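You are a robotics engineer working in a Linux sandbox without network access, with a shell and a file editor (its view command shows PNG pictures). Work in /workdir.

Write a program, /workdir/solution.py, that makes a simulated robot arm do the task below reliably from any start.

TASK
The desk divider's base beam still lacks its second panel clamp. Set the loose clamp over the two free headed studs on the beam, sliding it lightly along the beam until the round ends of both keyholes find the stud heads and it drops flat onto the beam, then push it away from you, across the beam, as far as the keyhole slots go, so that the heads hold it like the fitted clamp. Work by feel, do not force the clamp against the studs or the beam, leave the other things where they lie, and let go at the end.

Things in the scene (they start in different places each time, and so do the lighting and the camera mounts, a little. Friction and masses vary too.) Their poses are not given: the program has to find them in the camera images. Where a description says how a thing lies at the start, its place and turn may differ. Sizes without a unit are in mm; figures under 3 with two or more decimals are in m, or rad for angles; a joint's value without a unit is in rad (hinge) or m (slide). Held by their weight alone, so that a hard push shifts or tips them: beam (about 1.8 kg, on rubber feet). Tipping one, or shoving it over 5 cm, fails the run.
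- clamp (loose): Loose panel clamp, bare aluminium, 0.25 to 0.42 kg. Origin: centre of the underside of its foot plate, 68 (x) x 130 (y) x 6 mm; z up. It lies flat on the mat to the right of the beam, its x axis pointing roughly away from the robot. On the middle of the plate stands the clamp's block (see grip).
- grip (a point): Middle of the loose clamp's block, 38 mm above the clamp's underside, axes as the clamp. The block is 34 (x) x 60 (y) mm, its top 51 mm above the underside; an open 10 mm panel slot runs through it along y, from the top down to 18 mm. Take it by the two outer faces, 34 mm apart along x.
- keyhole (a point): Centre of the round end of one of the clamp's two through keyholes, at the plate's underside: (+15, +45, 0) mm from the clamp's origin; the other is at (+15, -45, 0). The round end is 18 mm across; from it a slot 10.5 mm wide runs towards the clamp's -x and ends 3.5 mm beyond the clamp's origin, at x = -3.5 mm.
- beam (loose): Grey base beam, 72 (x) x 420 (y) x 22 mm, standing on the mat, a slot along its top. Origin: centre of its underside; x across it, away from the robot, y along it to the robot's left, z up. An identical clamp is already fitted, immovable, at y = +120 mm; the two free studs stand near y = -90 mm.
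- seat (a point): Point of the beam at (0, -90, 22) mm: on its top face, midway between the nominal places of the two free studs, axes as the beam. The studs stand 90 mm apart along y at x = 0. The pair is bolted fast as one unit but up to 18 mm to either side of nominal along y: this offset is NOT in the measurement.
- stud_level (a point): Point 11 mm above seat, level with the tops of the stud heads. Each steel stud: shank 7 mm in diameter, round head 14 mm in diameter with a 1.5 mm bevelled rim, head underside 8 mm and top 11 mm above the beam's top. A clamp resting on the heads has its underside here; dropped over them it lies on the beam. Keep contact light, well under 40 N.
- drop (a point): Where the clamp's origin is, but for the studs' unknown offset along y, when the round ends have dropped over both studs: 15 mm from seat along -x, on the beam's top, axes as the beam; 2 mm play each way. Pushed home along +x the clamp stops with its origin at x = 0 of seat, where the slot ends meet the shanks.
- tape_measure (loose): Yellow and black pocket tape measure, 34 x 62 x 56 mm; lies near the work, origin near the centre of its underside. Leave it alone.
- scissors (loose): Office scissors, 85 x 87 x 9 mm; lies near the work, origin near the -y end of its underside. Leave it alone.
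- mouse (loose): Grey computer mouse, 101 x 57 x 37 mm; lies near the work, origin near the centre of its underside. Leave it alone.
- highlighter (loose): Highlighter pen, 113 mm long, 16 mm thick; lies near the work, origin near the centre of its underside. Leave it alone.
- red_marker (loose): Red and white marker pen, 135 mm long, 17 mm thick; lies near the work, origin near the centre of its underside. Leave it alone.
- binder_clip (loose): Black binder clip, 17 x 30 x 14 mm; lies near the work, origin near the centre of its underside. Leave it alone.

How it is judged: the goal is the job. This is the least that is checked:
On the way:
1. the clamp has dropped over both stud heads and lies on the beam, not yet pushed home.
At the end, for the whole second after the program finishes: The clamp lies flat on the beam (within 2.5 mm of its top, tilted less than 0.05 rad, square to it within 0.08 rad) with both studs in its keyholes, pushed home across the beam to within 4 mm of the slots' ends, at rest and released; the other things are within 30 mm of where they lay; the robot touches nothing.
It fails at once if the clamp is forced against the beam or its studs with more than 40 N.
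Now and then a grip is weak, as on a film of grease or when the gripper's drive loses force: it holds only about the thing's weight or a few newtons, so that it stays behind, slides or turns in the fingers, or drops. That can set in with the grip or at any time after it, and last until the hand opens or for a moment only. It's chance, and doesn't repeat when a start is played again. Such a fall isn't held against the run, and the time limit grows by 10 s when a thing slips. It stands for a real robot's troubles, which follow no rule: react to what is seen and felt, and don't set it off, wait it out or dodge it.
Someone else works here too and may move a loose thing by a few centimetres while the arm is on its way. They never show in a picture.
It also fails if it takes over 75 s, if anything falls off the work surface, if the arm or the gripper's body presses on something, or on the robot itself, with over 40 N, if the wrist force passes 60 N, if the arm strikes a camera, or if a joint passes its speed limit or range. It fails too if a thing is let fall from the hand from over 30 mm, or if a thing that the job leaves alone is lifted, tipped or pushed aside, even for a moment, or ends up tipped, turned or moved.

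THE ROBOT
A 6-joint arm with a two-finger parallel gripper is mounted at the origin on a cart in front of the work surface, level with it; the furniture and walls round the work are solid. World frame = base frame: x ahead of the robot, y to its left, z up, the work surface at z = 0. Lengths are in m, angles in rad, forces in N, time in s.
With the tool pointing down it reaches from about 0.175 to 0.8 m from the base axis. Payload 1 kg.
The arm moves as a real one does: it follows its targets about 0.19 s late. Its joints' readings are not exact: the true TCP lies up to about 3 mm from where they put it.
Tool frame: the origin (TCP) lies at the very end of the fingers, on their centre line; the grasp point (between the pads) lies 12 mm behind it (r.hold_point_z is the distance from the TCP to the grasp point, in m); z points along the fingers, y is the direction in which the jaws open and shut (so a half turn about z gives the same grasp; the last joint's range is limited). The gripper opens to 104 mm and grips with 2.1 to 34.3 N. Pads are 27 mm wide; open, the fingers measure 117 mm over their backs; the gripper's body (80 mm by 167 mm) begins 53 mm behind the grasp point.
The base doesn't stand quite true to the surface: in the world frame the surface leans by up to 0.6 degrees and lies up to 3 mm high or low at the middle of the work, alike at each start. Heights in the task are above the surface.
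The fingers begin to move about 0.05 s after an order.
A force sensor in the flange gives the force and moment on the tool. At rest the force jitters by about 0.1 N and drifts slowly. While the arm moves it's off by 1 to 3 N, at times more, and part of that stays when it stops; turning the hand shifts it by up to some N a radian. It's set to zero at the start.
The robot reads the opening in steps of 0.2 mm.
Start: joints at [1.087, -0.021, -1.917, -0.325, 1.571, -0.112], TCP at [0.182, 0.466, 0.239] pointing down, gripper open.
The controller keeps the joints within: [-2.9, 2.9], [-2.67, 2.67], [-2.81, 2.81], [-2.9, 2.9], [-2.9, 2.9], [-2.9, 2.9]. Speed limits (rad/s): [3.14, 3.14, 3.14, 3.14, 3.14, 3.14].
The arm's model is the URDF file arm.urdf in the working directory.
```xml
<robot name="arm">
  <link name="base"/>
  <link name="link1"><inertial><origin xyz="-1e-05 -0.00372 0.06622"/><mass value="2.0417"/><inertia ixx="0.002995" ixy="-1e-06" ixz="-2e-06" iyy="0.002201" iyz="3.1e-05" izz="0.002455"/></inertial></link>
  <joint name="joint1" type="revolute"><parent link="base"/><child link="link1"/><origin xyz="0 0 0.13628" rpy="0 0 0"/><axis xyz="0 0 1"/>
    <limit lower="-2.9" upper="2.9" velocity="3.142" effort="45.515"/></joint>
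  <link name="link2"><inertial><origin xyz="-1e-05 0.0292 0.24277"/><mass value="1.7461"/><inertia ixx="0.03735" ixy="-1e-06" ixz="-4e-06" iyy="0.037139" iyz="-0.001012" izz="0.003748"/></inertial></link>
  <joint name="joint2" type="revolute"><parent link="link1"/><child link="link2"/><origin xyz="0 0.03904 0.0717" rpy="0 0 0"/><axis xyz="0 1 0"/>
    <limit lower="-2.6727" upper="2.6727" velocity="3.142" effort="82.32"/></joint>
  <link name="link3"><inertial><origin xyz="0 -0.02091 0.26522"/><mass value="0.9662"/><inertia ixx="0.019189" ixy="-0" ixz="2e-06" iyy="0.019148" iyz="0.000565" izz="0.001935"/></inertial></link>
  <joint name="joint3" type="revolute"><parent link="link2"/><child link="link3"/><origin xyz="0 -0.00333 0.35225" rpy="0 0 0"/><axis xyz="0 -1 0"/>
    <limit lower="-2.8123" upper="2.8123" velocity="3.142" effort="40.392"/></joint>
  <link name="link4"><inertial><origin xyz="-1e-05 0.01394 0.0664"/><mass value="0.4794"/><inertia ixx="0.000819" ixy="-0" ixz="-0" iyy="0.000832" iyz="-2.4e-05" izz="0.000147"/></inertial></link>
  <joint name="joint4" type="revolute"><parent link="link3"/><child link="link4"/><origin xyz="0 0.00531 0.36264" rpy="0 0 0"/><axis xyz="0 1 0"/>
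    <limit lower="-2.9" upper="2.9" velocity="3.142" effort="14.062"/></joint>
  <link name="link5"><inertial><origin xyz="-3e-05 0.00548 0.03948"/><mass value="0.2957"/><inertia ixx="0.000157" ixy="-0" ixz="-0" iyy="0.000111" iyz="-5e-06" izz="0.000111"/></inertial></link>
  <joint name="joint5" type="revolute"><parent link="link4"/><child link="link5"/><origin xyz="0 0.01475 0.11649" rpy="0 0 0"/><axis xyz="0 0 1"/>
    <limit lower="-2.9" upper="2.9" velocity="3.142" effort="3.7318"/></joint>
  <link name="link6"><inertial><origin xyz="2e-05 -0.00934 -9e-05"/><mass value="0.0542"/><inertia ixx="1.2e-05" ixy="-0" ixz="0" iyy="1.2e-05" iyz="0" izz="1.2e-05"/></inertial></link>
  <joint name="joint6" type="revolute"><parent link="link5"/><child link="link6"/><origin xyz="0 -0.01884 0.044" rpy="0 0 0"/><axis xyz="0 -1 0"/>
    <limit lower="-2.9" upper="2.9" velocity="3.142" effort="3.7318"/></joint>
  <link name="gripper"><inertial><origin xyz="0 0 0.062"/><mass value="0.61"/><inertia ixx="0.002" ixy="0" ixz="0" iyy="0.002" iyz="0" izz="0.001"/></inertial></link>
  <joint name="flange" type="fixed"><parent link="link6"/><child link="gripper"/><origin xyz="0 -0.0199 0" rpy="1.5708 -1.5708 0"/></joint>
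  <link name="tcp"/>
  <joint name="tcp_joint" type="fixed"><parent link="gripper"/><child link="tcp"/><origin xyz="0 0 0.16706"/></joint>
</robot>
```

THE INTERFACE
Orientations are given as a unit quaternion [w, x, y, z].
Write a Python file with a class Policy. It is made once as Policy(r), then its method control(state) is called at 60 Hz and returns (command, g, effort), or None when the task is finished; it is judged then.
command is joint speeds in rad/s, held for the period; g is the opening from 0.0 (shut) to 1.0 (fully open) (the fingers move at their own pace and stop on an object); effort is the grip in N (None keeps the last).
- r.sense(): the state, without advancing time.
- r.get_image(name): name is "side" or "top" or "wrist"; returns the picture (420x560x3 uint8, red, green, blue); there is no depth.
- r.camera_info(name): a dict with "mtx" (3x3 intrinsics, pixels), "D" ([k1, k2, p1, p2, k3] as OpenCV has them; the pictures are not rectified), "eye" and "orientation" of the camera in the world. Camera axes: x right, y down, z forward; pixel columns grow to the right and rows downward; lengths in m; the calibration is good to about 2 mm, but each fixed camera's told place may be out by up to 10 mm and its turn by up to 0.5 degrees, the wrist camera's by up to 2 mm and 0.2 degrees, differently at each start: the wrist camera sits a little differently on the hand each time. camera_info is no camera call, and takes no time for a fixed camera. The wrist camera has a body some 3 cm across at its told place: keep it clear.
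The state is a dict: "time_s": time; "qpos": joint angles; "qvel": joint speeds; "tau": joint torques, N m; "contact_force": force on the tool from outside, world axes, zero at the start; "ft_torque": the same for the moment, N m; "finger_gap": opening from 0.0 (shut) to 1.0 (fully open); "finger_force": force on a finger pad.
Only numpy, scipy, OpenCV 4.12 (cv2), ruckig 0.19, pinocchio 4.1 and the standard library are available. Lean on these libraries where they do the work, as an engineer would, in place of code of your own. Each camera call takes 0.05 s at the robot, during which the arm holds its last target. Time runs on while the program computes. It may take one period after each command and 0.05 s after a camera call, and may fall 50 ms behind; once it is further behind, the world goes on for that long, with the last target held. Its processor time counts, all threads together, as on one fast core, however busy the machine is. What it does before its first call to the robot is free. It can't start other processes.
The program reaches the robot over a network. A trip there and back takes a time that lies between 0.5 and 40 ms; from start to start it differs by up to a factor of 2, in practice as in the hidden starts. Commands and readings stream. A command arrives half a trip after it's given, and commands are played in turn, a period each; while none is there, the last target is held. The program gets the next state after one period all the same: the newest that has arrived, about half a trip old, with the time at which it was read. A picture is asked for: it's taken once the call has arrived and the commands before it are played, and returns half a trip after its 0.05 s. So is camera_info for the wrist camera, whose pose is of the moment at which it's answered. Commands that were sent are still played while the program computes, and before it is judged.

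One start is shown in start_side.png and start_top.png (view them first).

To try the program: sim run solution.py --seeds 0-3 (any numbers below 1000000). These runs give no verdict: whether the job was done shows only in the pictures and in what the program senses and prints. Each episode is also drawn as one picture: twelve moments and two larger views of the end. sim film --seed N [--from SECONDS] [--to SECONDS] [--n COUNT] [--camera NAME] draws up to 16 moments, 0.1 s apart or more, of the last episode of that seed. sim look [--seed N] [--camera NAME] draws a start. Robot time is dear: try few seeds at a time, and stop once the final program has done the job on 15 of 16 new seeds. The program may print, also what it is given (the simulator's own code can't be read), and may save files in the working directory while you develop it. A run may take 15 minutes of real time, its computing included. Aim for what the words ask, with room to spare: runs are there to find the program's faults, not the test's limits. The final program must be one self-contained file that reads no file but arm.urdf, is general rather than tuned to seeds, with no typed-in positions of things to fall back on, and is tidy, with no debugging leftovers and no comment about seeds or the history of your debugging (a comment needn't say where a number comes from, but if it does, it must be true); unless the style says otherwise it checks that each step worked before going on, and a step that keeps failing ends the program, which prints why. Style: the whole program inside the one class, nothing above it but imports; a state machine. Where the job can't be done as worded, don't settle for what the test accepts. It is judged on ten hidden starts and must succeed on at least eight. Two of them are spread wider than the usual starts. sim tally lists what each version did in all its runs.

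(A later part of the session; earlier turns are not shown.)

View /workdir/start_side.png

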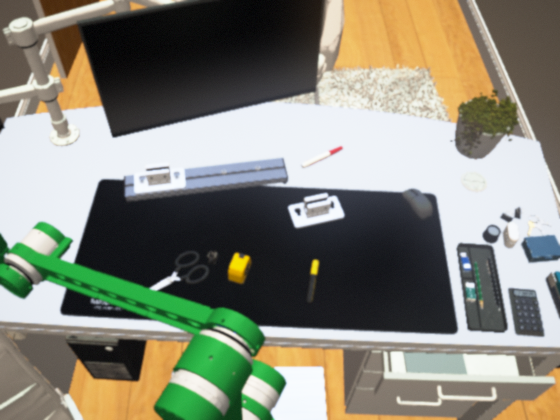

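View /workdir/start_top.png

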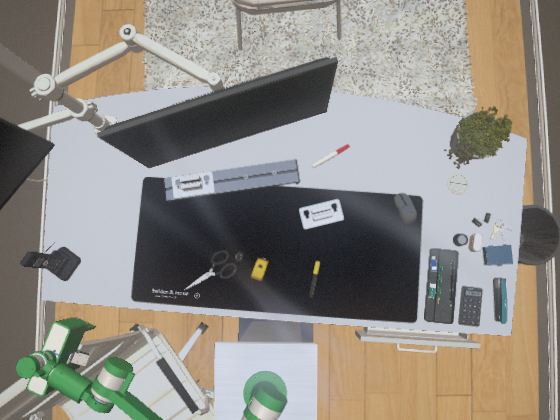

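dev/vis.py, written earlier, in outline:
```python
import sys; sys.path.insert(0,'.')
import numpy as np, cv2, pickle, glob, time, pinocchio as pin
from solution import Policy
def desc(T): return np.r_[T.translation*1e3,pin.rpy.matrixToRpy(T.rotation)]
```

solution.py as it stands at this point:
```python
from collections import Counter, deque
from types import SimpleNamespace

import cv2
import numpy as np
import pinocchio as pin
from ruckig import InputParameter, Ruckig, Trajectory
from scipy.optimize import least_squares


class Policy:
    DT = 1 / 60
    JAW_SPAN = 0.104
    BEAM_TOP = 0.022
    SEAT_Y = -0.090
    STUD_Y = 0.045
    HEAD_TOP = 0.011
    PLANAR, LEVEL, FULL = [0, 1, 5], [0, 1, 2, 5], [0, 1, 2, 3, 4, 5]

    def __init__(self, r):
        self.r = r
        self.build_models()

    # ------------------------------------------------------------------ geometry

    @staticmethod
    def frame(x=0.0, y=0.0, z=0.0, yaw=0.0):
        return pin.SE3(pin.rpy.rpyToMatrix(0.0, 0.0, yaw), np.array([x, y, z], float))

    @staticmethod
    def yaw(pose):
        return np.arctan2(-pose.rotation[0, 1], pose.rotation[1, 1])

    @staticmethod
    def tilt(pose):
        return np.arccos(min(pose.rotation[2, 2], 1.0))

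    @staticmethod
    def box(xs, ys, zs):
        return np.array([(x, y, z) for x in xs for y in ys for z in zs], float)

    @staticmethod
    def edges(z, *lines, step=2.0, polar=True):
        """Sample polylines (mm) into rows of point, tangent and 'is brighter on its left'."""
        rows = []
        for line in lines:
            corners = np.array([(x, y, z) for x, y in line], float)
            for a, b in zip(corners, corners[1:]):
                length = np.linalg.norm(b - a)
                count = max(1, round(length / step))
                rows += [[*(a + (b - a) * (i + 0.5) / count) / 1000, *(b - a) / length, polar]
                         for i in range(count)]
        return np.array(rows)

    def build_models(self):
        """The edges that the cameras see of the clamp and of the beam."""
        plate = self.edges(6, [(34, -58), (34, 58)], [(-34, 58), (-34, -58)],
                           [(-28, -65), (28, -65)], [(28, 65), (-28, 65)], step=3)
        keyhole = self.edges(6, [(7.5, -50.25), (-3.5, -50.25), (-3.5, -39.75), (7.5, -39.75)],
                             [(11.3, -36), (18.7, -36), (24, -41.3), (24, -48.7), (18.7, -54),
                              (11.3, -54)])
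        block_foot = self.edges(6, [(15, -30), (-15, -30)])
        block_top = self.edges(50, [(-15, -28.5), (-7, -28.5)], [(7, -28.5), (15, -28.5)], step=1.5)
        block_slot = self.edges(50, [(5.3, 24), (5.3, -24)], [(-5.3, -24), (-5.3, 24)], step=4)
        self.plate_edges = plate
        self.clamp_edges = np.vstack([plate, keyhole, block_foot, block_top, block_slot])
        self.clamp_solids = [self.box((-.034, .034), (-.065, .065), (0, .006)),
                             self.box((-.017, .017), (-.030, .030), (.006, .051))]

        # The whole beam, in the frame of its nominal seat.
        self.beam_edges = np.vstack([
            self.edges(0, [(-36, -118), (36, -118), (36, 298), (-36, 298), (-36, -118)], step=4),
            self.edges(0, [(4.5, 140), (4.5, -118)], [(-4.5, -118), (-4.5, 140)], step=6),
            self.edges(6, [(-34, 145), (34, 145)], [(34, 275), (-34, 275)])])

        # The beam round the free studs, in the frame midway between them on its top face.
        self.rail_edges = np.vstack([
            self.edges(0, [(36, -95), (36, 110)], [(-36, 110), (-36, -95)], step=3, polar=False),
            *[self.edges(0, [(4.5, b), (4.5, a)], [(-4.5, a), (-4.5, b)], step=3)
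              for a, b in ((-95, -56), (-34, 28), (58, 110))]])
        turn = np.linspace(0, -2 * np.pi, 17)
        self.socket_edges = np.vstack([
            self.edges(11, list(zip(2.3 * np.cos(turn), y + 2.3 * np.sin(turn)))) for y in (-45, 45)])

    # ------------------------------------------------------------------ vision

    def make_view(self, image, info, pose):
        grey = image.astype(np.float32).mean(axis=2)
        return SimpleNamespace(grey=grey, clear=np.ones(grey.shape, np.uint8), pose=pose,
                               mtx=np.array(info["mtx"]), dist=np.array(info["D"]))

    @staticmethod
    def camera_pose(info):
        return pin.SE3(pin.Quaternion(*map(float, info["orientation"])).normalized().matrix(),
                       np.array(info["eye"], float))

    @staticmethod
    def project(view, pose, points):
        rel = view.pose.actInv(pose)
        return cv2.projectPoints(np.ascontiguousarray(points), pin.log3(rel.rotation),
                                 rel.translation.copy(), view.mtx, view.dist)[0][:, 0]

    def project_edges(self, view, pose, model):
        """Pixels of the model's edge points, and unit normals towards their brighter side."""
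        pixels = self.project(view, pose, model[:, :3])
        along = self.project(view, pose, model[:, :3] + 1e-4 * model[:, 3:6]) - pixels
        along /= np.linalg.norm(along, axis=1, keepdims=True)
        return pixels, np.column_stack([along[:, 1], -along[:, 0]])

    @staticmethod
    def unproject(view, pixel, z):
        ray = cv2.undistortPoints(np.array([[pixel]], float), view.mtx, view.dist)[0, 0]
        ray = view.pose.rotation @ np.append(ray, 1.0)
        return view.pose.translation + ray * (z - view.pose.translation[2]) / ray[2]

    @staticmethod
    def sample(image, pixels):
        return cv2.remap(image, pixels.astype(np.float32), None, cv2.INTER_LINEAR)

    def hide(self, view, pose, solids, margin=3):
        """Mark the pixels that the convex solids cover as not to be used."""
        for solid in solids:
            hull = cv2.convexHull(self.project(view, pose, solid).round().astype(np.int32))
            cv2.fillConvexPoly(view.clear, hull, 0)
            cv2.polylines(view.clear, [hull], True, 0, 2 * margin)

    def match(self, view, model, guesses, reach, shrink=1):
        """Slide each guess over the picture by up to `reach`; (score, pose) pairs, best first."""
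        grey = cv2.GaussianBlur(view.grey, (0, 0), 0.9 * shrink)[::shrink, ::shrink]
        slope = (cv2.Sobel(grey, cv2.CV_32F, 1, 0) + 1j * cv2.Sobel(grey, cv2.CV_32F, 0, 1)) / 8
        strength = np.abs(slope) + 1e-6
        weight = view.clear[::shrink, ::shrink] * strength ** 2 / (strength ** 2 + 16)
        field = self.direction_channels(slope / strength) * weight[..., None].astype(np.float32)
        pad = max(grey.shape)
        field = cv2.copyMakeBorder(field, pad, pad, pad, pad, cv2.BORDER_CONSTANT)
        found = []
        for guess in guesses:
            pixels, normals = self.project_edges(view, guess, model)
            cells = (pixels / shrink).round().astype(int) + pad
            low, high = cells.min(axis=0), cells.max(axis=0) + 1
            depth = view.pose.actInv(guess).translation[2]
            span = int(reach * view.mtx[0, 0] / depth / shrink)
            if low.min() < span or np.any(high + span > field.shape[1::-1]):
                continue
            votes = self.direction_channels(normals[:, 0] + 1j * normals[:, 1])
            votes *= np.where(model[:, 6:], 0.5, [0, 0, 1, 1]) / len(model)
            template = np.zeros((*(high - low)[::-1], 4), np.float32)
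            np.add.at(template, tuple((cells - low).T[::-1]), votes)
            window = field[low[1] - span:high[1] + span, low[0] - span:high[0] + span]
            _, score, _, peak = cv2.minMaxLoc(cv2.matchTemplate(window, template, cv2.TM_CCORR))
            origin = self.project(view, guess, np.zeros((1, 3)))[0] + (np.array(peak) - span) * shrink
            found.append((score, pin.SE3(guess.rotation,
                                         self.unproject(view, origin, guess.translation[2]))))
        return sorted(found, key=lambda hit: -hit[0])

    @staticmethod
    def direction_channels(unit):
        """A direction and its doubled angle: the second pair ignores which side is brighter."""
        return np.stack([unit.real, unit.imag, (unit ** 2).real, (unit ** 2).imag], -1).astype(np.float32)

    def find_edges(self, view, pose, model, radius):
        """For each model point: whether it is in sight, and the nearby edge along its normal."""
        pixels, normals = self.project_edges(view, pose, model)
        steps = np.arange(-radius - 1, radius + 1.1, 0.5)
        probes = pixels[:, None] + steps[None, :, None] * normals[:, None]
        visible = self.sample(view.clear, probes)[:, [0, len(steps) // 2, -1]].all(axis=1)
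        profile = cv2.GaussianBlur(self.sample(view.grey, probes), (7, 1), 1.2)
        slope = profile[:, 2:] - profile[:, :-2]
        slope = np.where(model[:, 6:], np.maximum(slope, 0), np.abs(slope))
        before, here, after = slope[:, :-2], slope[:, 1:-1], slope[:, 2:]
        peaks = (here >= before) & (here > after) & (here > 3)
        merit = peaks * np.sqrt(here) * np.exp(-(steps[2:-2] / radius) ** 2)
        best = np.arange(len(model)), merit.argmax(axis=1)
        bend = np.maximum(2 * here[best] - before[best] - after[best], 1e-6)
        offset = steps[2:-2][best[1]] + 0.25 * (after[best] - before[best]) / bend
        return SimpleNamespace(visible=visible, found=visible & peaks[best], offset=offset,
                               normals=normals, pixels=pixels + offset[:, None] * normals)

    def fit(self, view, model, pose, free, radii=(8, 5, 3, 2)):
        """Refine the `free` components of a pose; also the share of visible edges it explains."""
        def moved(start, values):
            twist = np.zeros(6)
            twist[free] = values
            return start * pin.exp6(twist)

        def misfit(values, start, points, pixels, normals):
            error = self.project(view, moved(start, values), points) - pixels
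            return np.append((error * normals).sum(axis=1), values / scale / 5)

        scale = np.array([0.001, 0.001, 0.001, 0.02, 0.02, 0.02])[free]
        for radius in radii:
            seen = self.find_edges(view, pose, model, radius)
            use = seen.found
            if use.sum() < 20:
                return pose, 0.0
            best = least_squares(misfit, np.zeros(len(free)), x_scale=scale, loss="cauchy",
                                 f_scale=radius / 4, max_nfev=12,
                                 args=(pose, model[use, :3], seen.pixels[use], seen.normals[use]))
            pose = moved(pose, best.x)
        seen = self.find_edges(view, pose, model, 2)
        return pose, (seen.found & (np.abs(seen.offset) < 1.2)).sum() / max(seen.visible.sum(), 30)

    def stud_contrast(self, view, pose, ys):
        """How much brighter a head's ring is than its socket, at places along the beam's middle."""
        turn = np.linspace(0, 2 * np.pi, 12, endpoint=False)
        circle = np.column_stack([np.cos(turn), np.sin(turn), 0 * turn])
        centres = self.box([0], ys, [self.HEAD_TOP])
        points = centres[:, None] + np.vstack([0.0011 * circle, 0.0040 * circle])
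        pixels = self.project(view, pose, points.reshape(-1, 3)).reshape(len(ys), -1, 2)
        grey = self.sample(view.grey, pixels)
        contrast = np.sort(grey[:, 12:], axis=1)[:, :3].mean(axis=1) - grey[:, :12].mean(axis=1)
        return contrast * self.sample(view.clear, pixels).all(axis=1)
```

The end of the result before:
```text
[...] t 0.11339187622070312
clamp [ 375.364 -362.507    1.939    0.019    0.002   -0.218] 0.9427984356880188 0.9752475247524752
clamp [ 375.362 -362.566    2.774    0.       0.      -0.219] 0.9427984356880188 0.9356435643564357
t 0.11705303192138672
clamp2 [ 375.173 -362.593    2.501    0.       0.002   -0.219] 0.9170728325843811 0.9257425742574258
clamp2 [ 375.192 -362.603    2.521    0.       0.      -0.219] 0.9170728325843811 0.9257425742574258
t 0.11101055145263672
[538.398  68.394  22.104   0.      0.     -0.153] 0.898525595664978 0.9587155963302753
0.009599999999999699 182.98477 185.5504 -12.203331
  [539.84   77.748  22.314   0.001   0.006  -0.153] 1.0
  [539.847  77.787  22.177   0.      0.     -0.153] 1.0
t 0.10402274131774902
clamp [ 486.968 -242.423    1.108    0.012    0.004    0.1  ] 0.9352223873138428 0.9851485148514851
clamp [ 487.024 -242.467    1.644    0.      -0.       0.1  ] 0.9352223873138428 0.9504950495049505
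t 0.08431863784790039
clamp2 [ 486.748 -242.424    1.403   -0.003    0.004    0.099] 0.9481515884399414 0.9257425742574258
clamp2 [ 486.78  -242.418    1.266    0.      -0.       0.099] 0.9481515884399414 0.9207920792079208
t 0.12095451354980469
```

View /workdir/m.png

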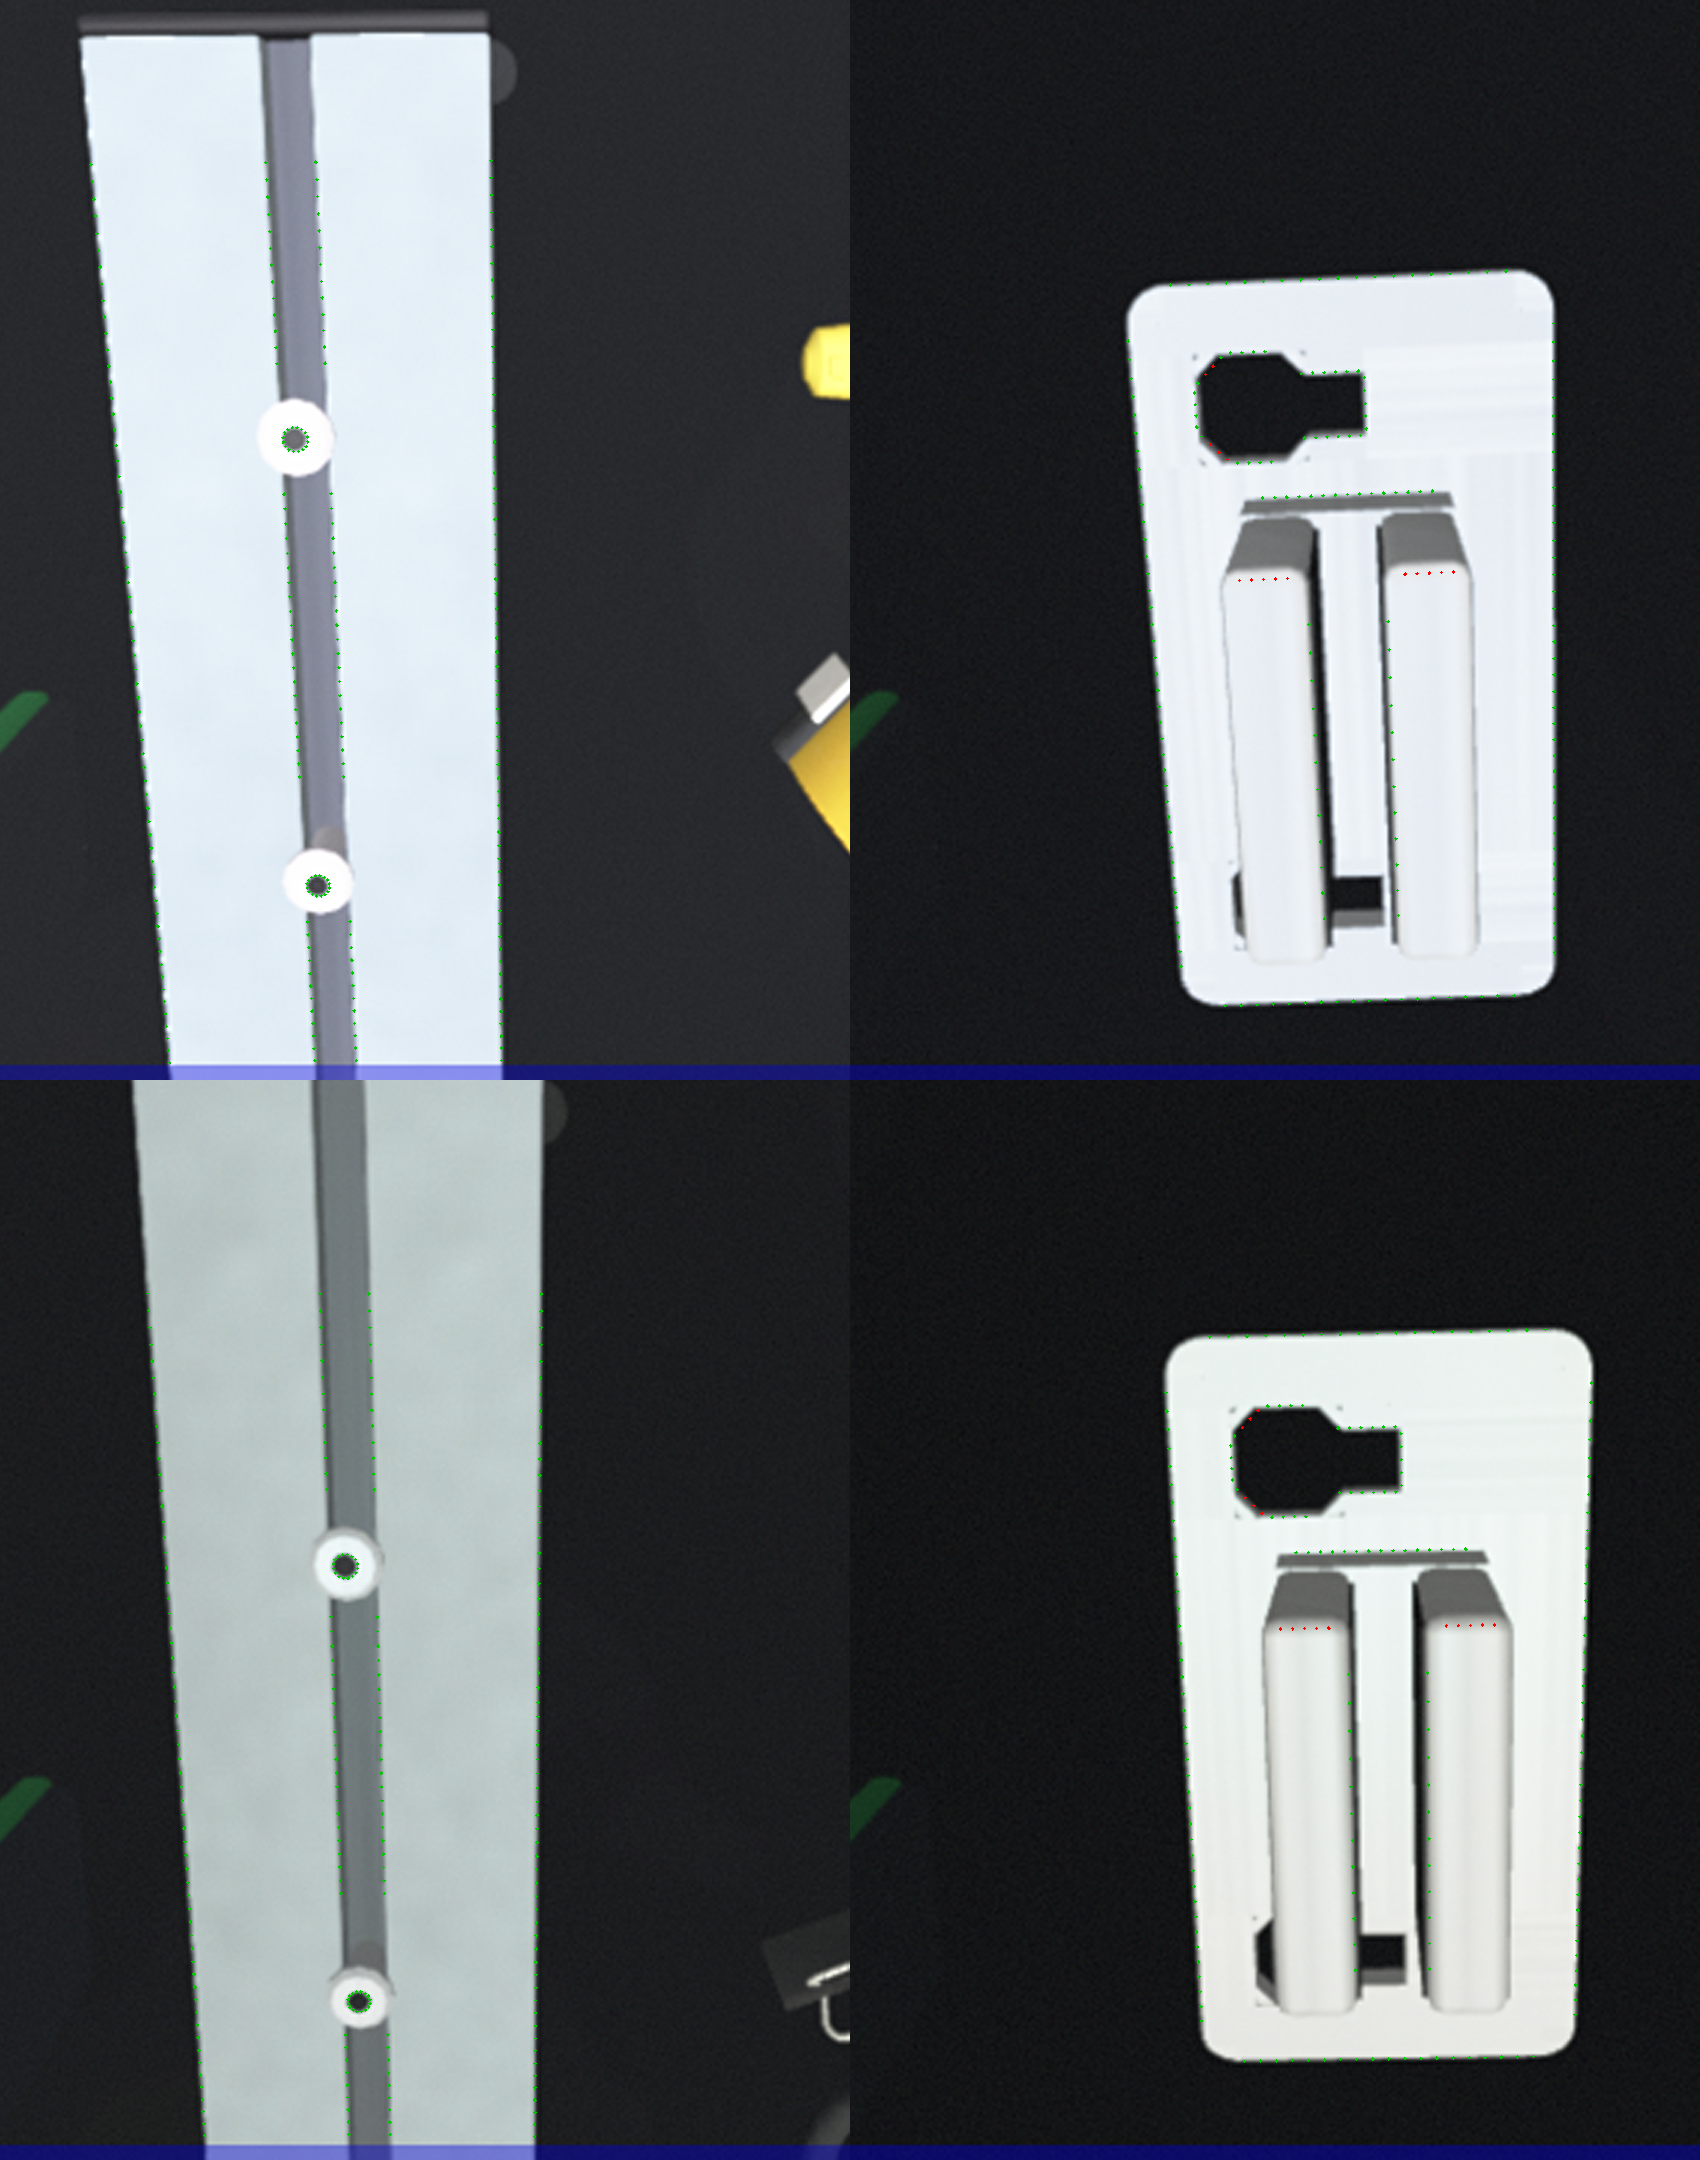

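```bash
cd /workdir; python3 - <<'E'
s=open('solution.py').read()
head_end=s.index("    # ------------------------------------------------------------------ geometry")
body=s[head_end:]
body=body.replace("[(-15, -28.5), (-7, -28.5)], [(7, -28.5), (15, -28.5)]","[(-15, -29.5), (-7, -29.5)], [(7, -29.5), (15, -29.5)]")
body=body.replace("""[(11.3, -36), (18.7, -36), (24, -41.3), (24, -48.7), (18.7, -54),
                              (11.3, -54)])""","""[(11, -36), (19.5, -36), (24, -40.5), (24, -49.5), (19.5, -54), (11, -54)])""")
head='''from collections import Counter, deque
from types import SimpleNamespace

import cv2
import numpy as np
import pinocchio as pin
from ruckig import InputParameter, Ruckig, Trajectory
from scipy.optimize import least_squares


class Policy:
    """Fits the loose panel clamp on the beam's two free studs.

    A state machine: each state is a generator that yields joint speeds, one period at a time,
    and returns the name of the next state. A check that fails raises Setback, which names the
    state to go on from; a state that has too many setbacks ends the program.

    The frame `studs` lies on the beam's top face midway between the free studs, axes as the beam.
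    """

    class Setback(Exception):
        """Arguments: what went wrong, and the state to go on from."""

    DT = 1 / 60
    MAX_SETBACKS = 3

    # Sizes from the task, m.
    JAW_SPAN = 0.104
    BLOCK_WIDTH = 0.034
    GRIP_HEIGHT = 0.038
    BEAM_TOP = 0.022
    STUD_Y = 0.045
    HEAD_TOP = 0.011
    DROP_X = -0.015

    # Choices, m and N.
    LOOK_HEIGHT = 0.12
    CARRY_HEIGHT = 0.066
    HOVER = (DROP_X, 0.040, 0.026)
    SLIDE_START = 0.006
    APPROACH_GAP = 0.062
    LOOSE_GAP = 0.038
    GRIP_FORCE = 34.0
    TOUCH_FORCE = 4.0
    PUSH_FORCE = 5.0
    BUMP_FORCE = 12.0

    # Which of (x, y, z, roll, pitch, yaw) a fit may change.
    PLANAR, LEVEL, FULL = [0, 1, 5], [0, 1, 2, 5], [0, 1, 2, 3, 4, 5]

    def __init__(self, r):
        self.r = r
        self.arm = pin.buildModelFromUrdf("arm.urdf")
        self.arm_data = self.arm.createData()
        self.tcp = self.arm.getFrameId("tcp")
        self.build_models()
        # The hand in the clamp's frame: jaws across the block, wrist camera on the -y side.
        self.grip = pin.SE3(pin.rpy.rpyToMatrix(np.pi, 0.0, -np.pi / 2),
                            np.array([0.0, 0.0, self.GRIP_HEIGHT - abs(r.hold_point_z)]))
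        self.forces = deque(maxlen=20)
        self.trail = deque(maxlen=7)
        self.observe(r.sense())
        self.q = np.array(self.sensed["qpos"])
        self.target = self.park = self.hand
        self.opening = self.JAW_SPAN
        self.seat = self.studs = self.clamp = self.held = None
        self.setbacks = Counter()
        self.states = {state.__name__: state for state in (
            self.survey, self.find_studs, self.find_clamp, self.approach, self.grasp, self.lift,
            self.put_back, self.carry, self.align, self.set_down, self.slide, self.sink,
            self.loosen, self.push, self.release, self.stand_back)}
        self.enter("survey")

    def control(self, state):
        self.observe(state)
        while self.state in self.states:
            try:
                return next(self.running), self.opening / self.JAW_SPAN, self.GRIP_FORCE
            except StopIteration as end:
                self.enter(end.value)
            except self.Setback as setback:
                reason, resume = setback.args
                self.setbacks[self.state] += 1
                if self.setbacks[self.state] > self.MAX_SETBACKS:
                    print(f"Giving up: '{self.state}' keeps failing: {reason}.")
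                    resume = "failed"
                else:
                    print(f"{self.state}: {reason}; going on with '{resume}'.")
                self.enter(resume)
        return None

    def enter(self, name):
        self.state = name
        if name in self.states:
            self.running = self.states[name]()

    def observe(self, state):
        self.sensed = state
        self.hand = self.forward(np.array(state["qpos"]))
        self.gap = state["finger_gap"] * self.JAW_SPAN
        self.forces.append(np.array(state["contact_force"]))
        self.trail.append(self.hand.translation.copy())

    # ------------------------------------------------------------------ states

    def survey(self):
        """Find the beam and the loose clamp roughly, from above."""
        yield from self.settle()
        view = self.top_view()
        middle = view.pose.translation[:2]
        self.seat = self.locate_beam(view, self.frame(*middle, self.BEAM_TOP), 0.3, 0.6)
        if self.seat is None:
            raise self.Setback("the beam is not in the top picture", "survey")
        self.hide(view, self.seat, [self.box((-.045, .045), (.135, .30), (0,))], margin=1)
        guesses = [self.frame(*middle, yaw=yaw) for yaw in np.arange(-1.4, 1.41, 0.1)]
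        score, self.clamp = self.match(view, self.plate_edges, guesses, 0.45)[0]
        if score < 0.45:
            raise self.Setback("the clamp is not in the top picture", "survey")
        return "find_studs" if self.studs is None else "find_clamp"

    def find_studs(self):
        """Look at the free studs from close by, keeping the hand on the robot's side of them."""
        yield from self.move(self.seat * self.frame(-0.045, -0.012, self.LOOK_HEIGHT - self.BEAM_TOP)
                             * self.grip * self.frame(z=self.grip.translation[2]))
        yield from self.settle()
        self.seat = self.locate_beam(self.top_view(), self.seat, 0.08, 0.2) or self.seat
        self.studs = self.locate_studs(self.wrist_view(), self.seat, self.LEVEL, (-1, 1))
        if self.studs is None:
            raise self.Setback("the studs are not in the wrist picture", "find_studs")
        return "find_clamp"

    def find_clamp(self):
        """Look down on the place where the clamp was last known to be."""
        self.opening = self.JAW_SPAN
        x, y, _ = self.clamp.translation
        above = self.frame(x, y, self.LOOK_HEIGHT - self.grip.translation[2], self.yaw(self.clamp))
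        yield from self.rise_to(self.LOOK_HEIGHT)
        yield from self.move(above * self.grip)
        yield from self.settle()
        clamp = self.search_clamp(self.wrist_view(), self.clamp)
        if clamp is None:
            raise self.Setback("the clamp is not under the hand", "stand_back")
        self.clamp = clamp
        return "approach"

    def stand_back(self):
        """Clear the top camera's view."""
        self.opening = self.JAW_SPAN
        yield from self.rise_to(self.LOOK_HEIGHT)
        yield from self.move(self.park)
        return "survey"

    def approach(self):
        """Check just above the block that the clamp has not moved, then go down round it."""
        yield from self.move(self.clamp * self.frame(z=0.042) * self.grip)
        self.opening = self.APPROACH_GAP
        yield from self.settle()
        clamp = self.locate_clamp(self.wrist_view(), self.clamp)
        if clamp is None or self.distance(clamp, self.clamp) > 0.005:
            raise self.Setback("the clamp has moved", "find_clamp")
        self.clamp = clamp
        yield from self.move(self.clamp * self.grip, speed=0.07)
        yield from self.settle()
        return "loosen" if self.on_studs(self.clamp) else "grasp"

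    def grasp(self):
        yield from self.set_jaws(0.0)
        if abs(self.gap - self.BLOCK_WIDTH) > 0.003:
            yield from self.set_jaws(self.APPROACH_GAP)
            raise self.Setback("the fingers did not shut on the block", "find_clamp")
        self.held = self.grip.inverse()
        self.picked_at = self.hand * self.held
        return "lift"

    def lift(self):
        """Raise the clamp clear of everything, level it, and see how it sits in the fingers."""
        x, y, _ = self.picked_at.translation
        yield from self.rise_to(self.CARRY_HEIGHT + self.grip.translation[2], speed=0.12)
        yield from self.move(self.frame(x, y, self.CARRY_HEIGHT, self.yaw(self.picked_at)) * self.grip)
        yield from self.settle()
        if self.measure_held(self.wrist_view()) > 0.004 and not self.over_beam(self.picked_at):
            raise self.Setback("the clamp has slipped in the fingers", "put_back")
        return "carry"

    def put_back(self):
        """Set the clamp down where it was picked up, to take it afresh."""
        self.clamp = self.picked_at
        yield from self.move(self.frame(z=0.006) * self.clamp * self.held.inverse(), speed=0.1)
        yield from self.settle()
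        yield from self.feel(np.array([0.0, 0.0, -1.0]), 0.012, self.TOUCH_FORCE)
        self.held = None
        yield from self.set_jaws(self.APPROACH_GAP)
        return "find_clamp"

    def carry(self):
        """Go to the beam's line and then along it, which keeps clear of the other things."""
        self.follow_beam()
        x, y, z = self.HOVER
        joins = np.clip(self.studs.actInv(self.hand).translation[1], -0.2, y)
        height = self.CARRY_HEIGHT - self.BEAM_TOP
        yield from self.move(self.studs * self.frame(0.0, joins, height) * self.held.inverse(), speed=0.25)
        yield from self.move(self.studs * self.frame(x, y, z) * self.held.inverse(), speed=0.25)
        return "align"

    def align(self):
        """Measure the held clamp and a stud in one picture, so that calibration errors cancel."""
        yield from self.settle()
        view = self.wrist_view()
        self.measure_held(view)
        self.hide(view, self.hand * self.held, self.clamp_solids)
        studs = self.locate_studs(view, self.studs, self.PLANAR, (-1,))
        if studs is None:
            raise self.Setback("the near stud is not in sight", "carry")
        shift, self.studs = self.distance(studs, self.studs), studs
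        if shift > 0.008:
            raise self.Setback("the beam has moved", "carry")
        return "set_down"

    def set_down(self):
        """Rest the clamp on the stud heads, a little to one side of the keyholes."""
        start = self.frame(self.DROP_X, self.SLIDE_START, self.HEAD_TOP + 0.004)
        yield from self.move(self.studs * start * self.held.inverse(), speed=0.1)
        yield from self.settle()
        touched = yield from self.feel(-self.studs.rotation[:, 2], 0.009, self.TOUCH_FORCE)
        return "slide" if touched else "sink"

    def slide(self):
        """Slide along the beam under light pressure until the clamp gives way downwards."""
        along, up = self.studs.rotation[:, 1], self.studs.rotation[:, 2]
        start = self.hand.translation.copy()
        while (start - self.hand.translation) @ up < 0.0025:
            load = self.load()
            if (start - self.target.translation) @ along > 2.5 * self.SLIDE_START or \\
                    abs(load @ along) > 2 * self.TOUCH_FORCE:
                yield from self.rise_to(self.hand.translation[2] + 0.015, speed=0.05)
                raise self.Setback("the keyholes did not find the heads", "carry")
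            sink = np.clip(0.0012 * (self.TOUCH_FORCE - load @ up), -0.005, 0.005)
            yield self.creep(-0.003 * along - sink * up)
        return "sink"

    def sink(self):
        """Let the clamp down over the heads until the beam bears it."""
        height = self.studs.actInv(self.hand * self.held).translation[2]
        yield from self.feel(-self.studs.rotation[:, 2], height + 0.003, self.TOUCH_FORCE, tare=False)
        return "loosen"

    def loosen(self):
        """Ease the fingers, so that the clamp settles by its own weight, and see how it lies."""
        self.clamp, self.held = self.clamp if self.held is None else self.hand * self.held, None
        yield from self.set_jaws(self.LOOSE_GAP)
        yield from self.settle()
        self.measure_on_beam()
        if not self.on_studs(self.clamp):
            yield from self.move(self.frame(*self.clamp.translation, self.yaw(self.clamp)) * self.grip, speed=0.05)
            raise self.Setback("the clamp has not dropped over both studs", "grasp")
        return "push"

    def push(self):
        """Push the block across the beam with the near finger until the slot ends stop it."""
        across = self.studs.rotation[:, 0]
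        way = -self.studs.actInv(self.hand * self.grip.inverse()).translation[0]
        play = (self.gap - self.BLOCK_WIDTH) / 2
        stopped = yield from self.feel(across, way + play + 0.004, self.PUSH_FORCE)
        yield from self.move(self.frame(*(-play * across)) * self.target, speed=0.02)
        yield from self.settle()
        self.clamp = self.studs * self.frame(self.studs.actInv(self.hand).translation[0])
        self.measure_on_beam()
        short = -self.studs.actInv(self.clamp).translation[0]
        if not (stopped and self.on_studs(self.clamp) and abs(short) < 0.002):
            raise self.Setback(f"the clamp is not home ({short * 1000:.1f} mm short)", "loosen")
        return "release"

    def release(self):
        """Open, withdraw, and check that the clamp has stayed home."""
        yield from self.set_jaws(self.APPROACH_GAP)
        yield from self.move(self.frame(z=0.036) * self.target, speed=0.1)
        self.opening = self.JAW_SPAN
        yield from self.move(self.studs * self.frame(-0.02, 0.0, 0.045) * self.grip, speed=0.1)
        yield from self.settle()
        self.measure_on_beam()
        if not self.on_studs(self.clamp) or self.studs.actInv(self.clamp).translation[0] < -0.0025:
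            raise self.Setback("the clamp has not stayed home", "find_clamp")
        print("The clamp is home.")
        return "done"

    # ------------------------------------------------------------------ motion and touch

    def forward(self, q):
        pin.framesForwardKinematics(self.arm, self.arm_data, q)
        return self.arm_data.oMf[self.tcp].copy()

    def step_to(self, pose):
        """The joint speeds that take the commanded hand to a nearby pose in one period."""
        if self.held is not None and self.gap < self.BLOCK_WIDTH - 0.006:
            self.clamp, self.held = self.hand * self.held, None
            raise self.Setback("the clamp has fallen from the fingers", "find_clamp")
        q = self.q.copy()
        for _ in range(2):
            error = pin.log6(self.forward(q).actInv(pose)).vector
            jacobian = pin.computeFrameJacobian(self.arm, self.arm_data, q, self.tcp)
            q += jacobian.T @ np.linalg.solve(jacobian @ jacobian.T + 1e-6 * np.eye(6), error)
        q = np.clip(q, self.arm.lowerPositionLimit + 0.03, self.arm.upperPositionLimit - 0.03)
        speeds = (q - self.q) / self.DT
        speeds /= max(1.0, np.max(np.abs(speeds) / (0.7 * self.arm.velocityLimit)))
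        self.q = self.q + speeds * self.DT
        self.target = pose
        return speeds

    def creep(self, velocity):
        return self.step_to(self.frame(*(velocity * self.DT)) * self.target)

    def move(self, goal, speed=0.35):
        """Go in a straight line; a sudden force on the way makes the hand draw back."""
        start = self.target
        shift = goal.translation - start.translation
        turn = pin.log3(goal.rotation @ start.rotation.T)
        length = max(np.linalg.norm(shift), 0.2 * np.linalg.norm(turn), 1e-6)
        limits, profile = InputParameter(1), Trajectory(1)
        limits.current_position, limits.target_position = [0.0], [length]
        limits.max_velocity, limits.max_acceleration, limits.max_jerk = [speed], [0.8], [5.0]
        Ruckig(1).calculate(limits, profile)
        for time in np.arange(self.DT, profile.duration + self.DT, self.DT):
            share = profile.at_time(min(time, profile.duration))[0][0] / length
            yield self.step_to(pin.SE3(pin.exp3(share * turn) @ start.rotation,
                                       start.translation + share * shift))

    def rise_to(self, height, speed=0.2):
        if height > self.target.translation[2] + 0.002:
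            yield from self.move(self.frame(z=height - self.target.translation[2]) * self.target, speed)

    def settle(self):
        """Wait until the arm has caught up with its target."""
        for tick in range(90):
            yield self.step_to(self.target)
            if tick >= 12 and np.linalg.norm(self.trail[-1] - self.trail[0]) < 0.0002:
                return

    def set_jaws(self, opening):
        """Order an opening and wait until the fingers stand still."""
        self.opening = opening
        gaps = deque(maxlen=8)
        for tick in range(120):
            yield self.step_to(self.target)
            gaps.append(self.gap)
            if tick >= 18 and np.ptp(gaps) < 0.0003:
                return

    def load(self):
        """The force on the hand since the last tare."""
        return np.mean(list(self.forces)[-3:], axis=0) - self.tare

    def feel(self, direction, distance, force, tare=True):
        """Creep along a direction until it is resisted with `force`; False if it never is."""
        if tare:
            self.tare = np.mean(list(self.forces)[-6:], axis=0)
        start = self.hand.translation.copy()
        while -self.load() @ direction < force:
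            if (self.hand.translation - start) @ direction > distance:
                return False
            yield self.creep(0.005 * direction)
        lead = (self.target.translation - self.hand.translation) @ direction
        for _ in range(4):
            yield self.creep(-direction * lead / 4 / self.DT * 0.7)
        return True

    # ------------------------------------------------------------------ finding things

    def top_view(self):
        info = self.r.camera_info("top")
        return self.make_view(self.r.get_image("top"), info)

    def wrist_view(self):
        """A wrist picture with the hand masked out. The arm must be at rest and touch nothing."""
        view = self.make_view(self.r.get_image("wrist"), self.r.camera_info("wrist"))
        self.observe(self.r.sense())
        self.q, self.target = np.array(self.sensed["qpos"]), self.hand
        fingers = [self.box((-.015, .015), side * (self.gap / 2 + np.array([0, .009])), (-.075, .001))
                   for side in (-1, 1)]
        self.hide(view, self.hand, fingers + [self.box((-.02, .04), (-.083, .083), (-.104, -.065))])
        return view

    def locate_beam(self, view, guess, reach, turn):
        """The beam's nominal seat in a top picture, or None."""
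        guesses = [guess * self.frame(yaw=yaw) for yaw in np.arange(-turn, turn + 0.01, 0.04)]
        score, seat = self.match(view, self.beam_edges, guesses, reach)[0]
        return self.fit(view, self.beam_edges, seat, self.PLANAR, (3, 2, 2))[0] if score > 0.3 else None

    def follow_beam(self):
        """If the top camera shows that the beam was moved, move the studs with it."""
        seat = self.locate_beam(self.top_view(), self.seat, 0.08, 0.2)
        if seat is not None and self.distance(seat, self.seat) > 0.006:
            self.studs, self.seat = seat * self.seat.actInv(self.studs), seat

    def locate_studs(self, view, guess, free, sides):
        """The studs' frame from the beam's edges and the heads on the given sides, or None."""
        guesses = [guess * self.frame(yaw=yaw) for yaw in np.arange(-0.09, 0.1, 0.03)]
        pose = self.match(view, self.rail_edges, guesses, 0.04, shrink=2)[0][1]
        pose = pose * self.frame(y=pose.actInv(guess).translation[1])
        pose, _ = self.fit(view, self.rail_edges, pose, [axis for axis in free if axis != 1])
        ys = np.arange(-0.044, 0.044, 0.0004)
        contrast = np.min([self.stud_contrast(view, pose, ys + side * self.STUD_Y) for side in sides], axis=0)
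        pose, quality = self.fit(view, np.vstack([self.rail_edges, self.socket_edges]),
                                 pose * self.frame(y=ys[contrast.argmax()]), free, (3, 2, 2))
        return pose if contrast.max() > 25 and quality > 0.6 else None

    def locate_clamp(self, view, guess):
        """Refine a guess at the clamp's pose, or None; a slight tilt is taken for noise."""
        pose, quality = self.fit(view, self.clamp_edges, guess, self.FULL)
        if self.tilt(pose) < 0.04:
            upright = self.frame(*pose.translation, self.yaw(pose))
            pose, quality = self.fit(view, self.clamp_edges, upright, self.LEVEL, (3, 2))
        return pose if quality > 0.6 else None

    def search_clamp(self, view, guess):
        x, y, _ = guess.translation
        guesses = [self.frame(x, y, 0.0, self.yaw(guess) + yaw) for yaw in np.arange(-0.48, 0.5, 0.06)]
        return self.locate_clamp(view, self.match(view, self.clamp_edges, guesses, 0.07, shrink=2)[0][1])

    def measure_held(self, view):
        """Update the clamp's pose in the hand; returns how far it is from a clean grip."""
        clamp = self.locate_clamp(view, self.hand * self.held)
        if clamp is None:
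            raise self.Setback("the clamp is not seen in the fingers", "put_back")
        self.held = self.hand.actInv(clamp)
        return self.distance(self.held, self.grip.inverse()) * 0

    def measure_on_beam(self):
        view = self.wrist_view()
        self.clamp = self.locate_clamp(view, self.clamp) or self.clamp

    def over_beam(self, clamp):
        x, y, _ = self.studs.actInv(clamp).translation
        return abs(x) < 0.07 and y > -0.19 and clamp.translation[2] > 0.008

    def on_studs(self, clamp):
        """Whether the clamp lies flat on the beam with the studs in its keyholes."""
        rel = self.studs.actInv(clamp)
        x, y, z = rel.translation
        return (self.DROP_X - 0.004 < x < 0.004 and abs(y) < 0.004 and abs(z) < 0.004
                and self.tilt(rel) < 0.05 and abs(self.yaw(rel)) < 0.06)

'''
body=body.replace('''    @staticmethod
    def box(''','''    @staticmethod
    def distance(a, b):
        """How far two poses are apart, a turn counting as its arc at the clamp's ends."""
        rel = a.actInv(b)
        return max(np.linalg.norm(rel.translation), 0.065 * np.linalg.norm(pin.log3(rel.rotation)))

    @staticmethod
    def box(''')
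body=body.replace("def make_view(self, image, info, pose):","def make_view(self, image, info):").replace("pose=pose,\n","pose=self.camera_pose(info),\n")
open('solution.py','w').write(head+body)
E
cat > dev/wrap.py <<'E'
import sys; sys.path.insert(0,'.')
import numpy as np, pickle, pinocchio as pin, solution
np.set_printoptions(precision=3,suppress=True,linewidth=200)
def desc(T): return None if T is None else ' '.join('%.1f'%a for a in T.translation*1e3)+' | '+' '.join('%.3f'%a for a in pin.rpy.matrixToRpy(T.rotation))
class Logged(solution.Policy):
    VERB=1
    def __init__(s,r):
        s.log=[];s.views=[];s.name='data/run_%d.pkl'%(r.camera_info('top')['eye'][0]*1e8); print(s.name)
        super().__init__(r)
    def enter(s,n):
        if s.VERB:
            rel=lambda T: None if T is None or s.studs is None else s.studs.actInv(T)
            print('%.1f'%s.sensed['time_s'],n,'|| studs',desc(s.studs),'|| clamp',desc(rel(s.clamp)) if s.held is None else 'held '+desc(s.grip*s.held)+' at '+desc(rel(s.hand*s.held)))
        super().enter(n)
    def make_view(s,image,info):
        st=s.r.sense()
        s.views.append(dict(img=image,info=info,state=s.state,st=st,**{k:(None if getattr(s,k) is None else getattr(s,k).homogeneous) for k in ('studs','clamp','held','seat')}))
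        return super().make_view(image,info)
    def tweak(s,out): return out
    def control(s,st):
        out=super().control(st)
        if out is not None and st['time_s']>74: out=None
        s.log.append((s.state,st,s.target.translation.copy(),s.hand.translation.copy()))
        if out is None: pickle.dump((s.views,s.log),open(s.name,'wb')); return None
        return s.tweak(out)
E
cat > dev/run.py <<'E'
import sys; sys.path.insert(0,'dev')
import wrap
class Policy(wrap.Logged):
    MAX_SETBACKS=0
E
sim run dev/run.py --seeds 0
```

```text
seed 0: ran (5.51 s, 0.97 s of it while the program computed)
  peaks (forces smoothed over 0.04 s; joint_speed as a share of its limit): {'wrist_N': 0.84, 'joint_speed': 0.37}
  printed:
    data/run_44834357.pkl
    0.0 survey || studs None || clamp None
    0.2 find_studs || studs None || clamp None
    Giving up: 'find_studs' keeps failing: the studs are not in the wrist picture.
    4.1 failed || studs None || clamp None
seed 0 drawn, picture: /workdir/pics/film_21_0.png
1 run
```

```bash
cd /workdir; cat > dev/rep.py <<'E'
import sys; sys.path.insert(0,'dev')
from vis import *
import wrap
from types import SimpleNamespace as NS
def mk():
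    st=dict(qpos=np.zeros(6),finger_gap=1,contact_force=np.zeros(3),time_s=0)
    return Policy(NS(hold_point_z=.0115,sense=lambda:st))
def load(P,v):
    for k in ('studs','clamp','held','seat'): setattr(P,k,None if v[k] is None else pin.SE3(v[k]))
    P.r=NS(get_image=lambda n:v['img'],camera_info=lambda n:v['info'],sense=lambda:v['st'])
    return P.top_view() if v['info']['eye'][2]>1 else P.wrist_view()
E
cat > dev/t.py <<'E'
from rep import *
P=mk(); V,L=pickle.load(open('data/run_44834357.pkl','rb')); o=[]
for v in V:
    w=load(P,v); print(v['state'],None if P.seat is None else desc(P.seat))
    o.append(draw(v['img'],w,[] if P.seat is None else [(P.seat,P.beam_edges)],1))
cv2.imwrite('m.png',np.hstack(o)[...,::-1])
E
python3 dev/t.py
```

View /workdir/m.png

```text
survey None
find_studs [545.526  65.612  22.      0.      0.     -0.162]
find_studs [545.544  65.591  22.      0.      0.     -0.162]
```

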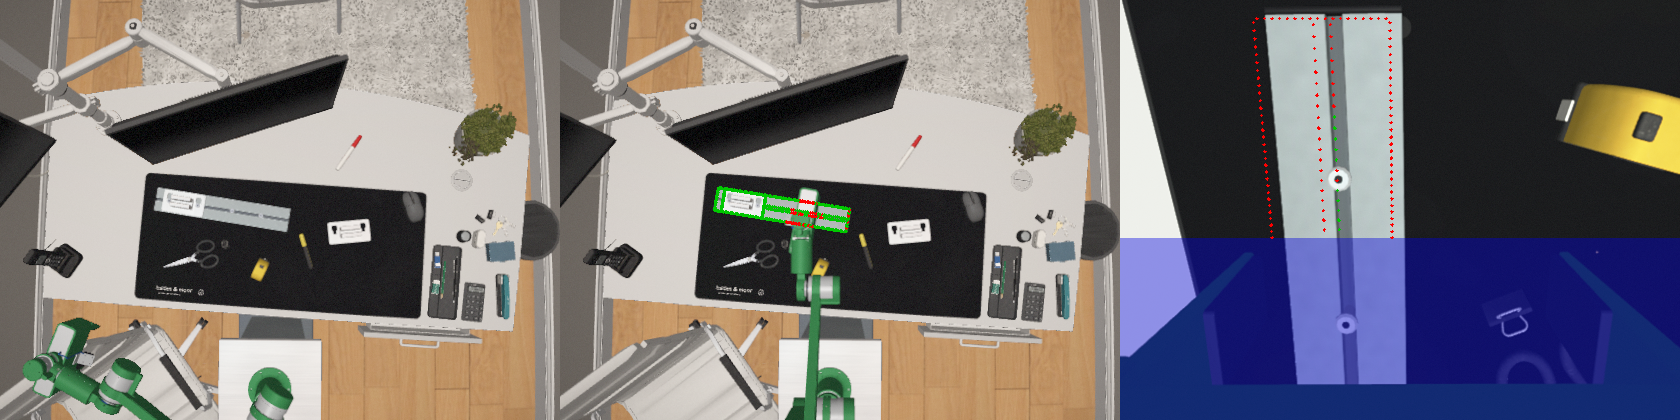

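```bash
cd /workdir; sed -i 's/self.box((-.02, .04), (-.083, .083), (-.104, -.065))/self.box((0, .04), (-.083, .083), (-.108,))/' solution.py; sim run dev/run.py --seeds 0
```

```text
seed 0: ran (28.99 s, 1.39 s of it while the program computed)
  peaks (forces smoothed over 0.04 s; joint_speed as a share of its limit): {'wrist_N': 8.71, 'joint_speed': 0.37}
  printed:
    data/run_44834357.pkl
    0.0 survey || studs None || clamp None
    0.2 find_studs || studs None || clamp None
    4.2 find_clamp || studs 539.8 77.7 22.3 | 0.000 0.000 -0.153 || clamp 2.0 -326.5 -22.3 | 0.000 -0.000 0.253
    6.3 approach || studs 539.8 77.7 22.3 | 0.000 0.000 -0.153 || clamp -3.5 -324.5 -20.7 | 0.000 -0.000 0.252
    8.9 grasp || studs 539.8 77.7 22.3 | 0.000 0.000 -0.153 || clamp -3.8 -324.5 -21.1 | 0.000 -0.000 0.252
    9.3 lift || studs 539.8 77.7 22.3 | 0.000 0.000 -0.153 || clamp held 0.0 0.0 0.0 | 0.000 -0.000 0.000 at -3.6 -324.1 -21.0 | -0.000 -0.000 0.250
    10.9 carry || studs 539.8 77.7 22.3 | 0.000 0.000 -0.153 || clamp held -1.0 -0.1 -0.1 | -0.000 -0.000 0.004 at -4.8 -324.5 43.4 | 0.000 -0.000 0.254
    13.4 align || studs 539.8 77.7 22.3 | 0.000 0.000 -0.153 || clamp held -1.0 -0.1 -0.1 | -0.000 -0.000 0.004 at -15.6 32.3 27.4 | 0.003 -0.000 0.005
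    14.0 set_down || studs 539.6 77.8 22.3 | 0.000 0.000 -0.151 || clamp held -1.0 0.0 -0.2 | 0.001 0.000 0.004 at -14.4 39.5 26.0 | 0.000 0.000 -0.003
    16.5 slide || studs 539.6 77.8 22.3 | 0.000 0.000 -0.151 || clamp held -1.0 0.0 -0.2 | 0.001 0.000 0.004 at -14.1 7.3 11.4 | 0.002 -0.004 -0.000
    18.5 sink || studs 539.6 77.8 22.3 | 0.000 0.000 -0.151 || clamp held -1.0 0.0 -0.2 | 0.001 0.000 0.004 at -15.0 1.0 8.9 | 0.001 0.000 0.000
    20.4 loosen || studs 539.6 77.8 22.3 | 0.000 0.000 -0.151 || clamp held -1.0 0.0 -0.2 | 0.001 0.000 0.004 at -14.2 1.1 0.7 | 0.003 -0.003 0.003
    21.0 push || studs 539.6 77.8 22.3 | 0.000 0.000 -0.151 || clamp -14.2 1.1 0.5 | 0.000 -0.000 0.003
    25.4 release || studs 539.6 77.8 22.3 | 0.000 0.000 -0.151 || clamp 0.1 0.1 1.8 | 0.000 -0.000 0.000
    The clamp is home.
    27.6 done || studs 539.6 77.8 22.3 | 0.000 0.000 -0.151 || clamp 0.2 0.9 0.7 | 0.000 0.000 -0.002
seed 0 drawn, picture: /workdir/pics/film_22_0.png
1 run
```

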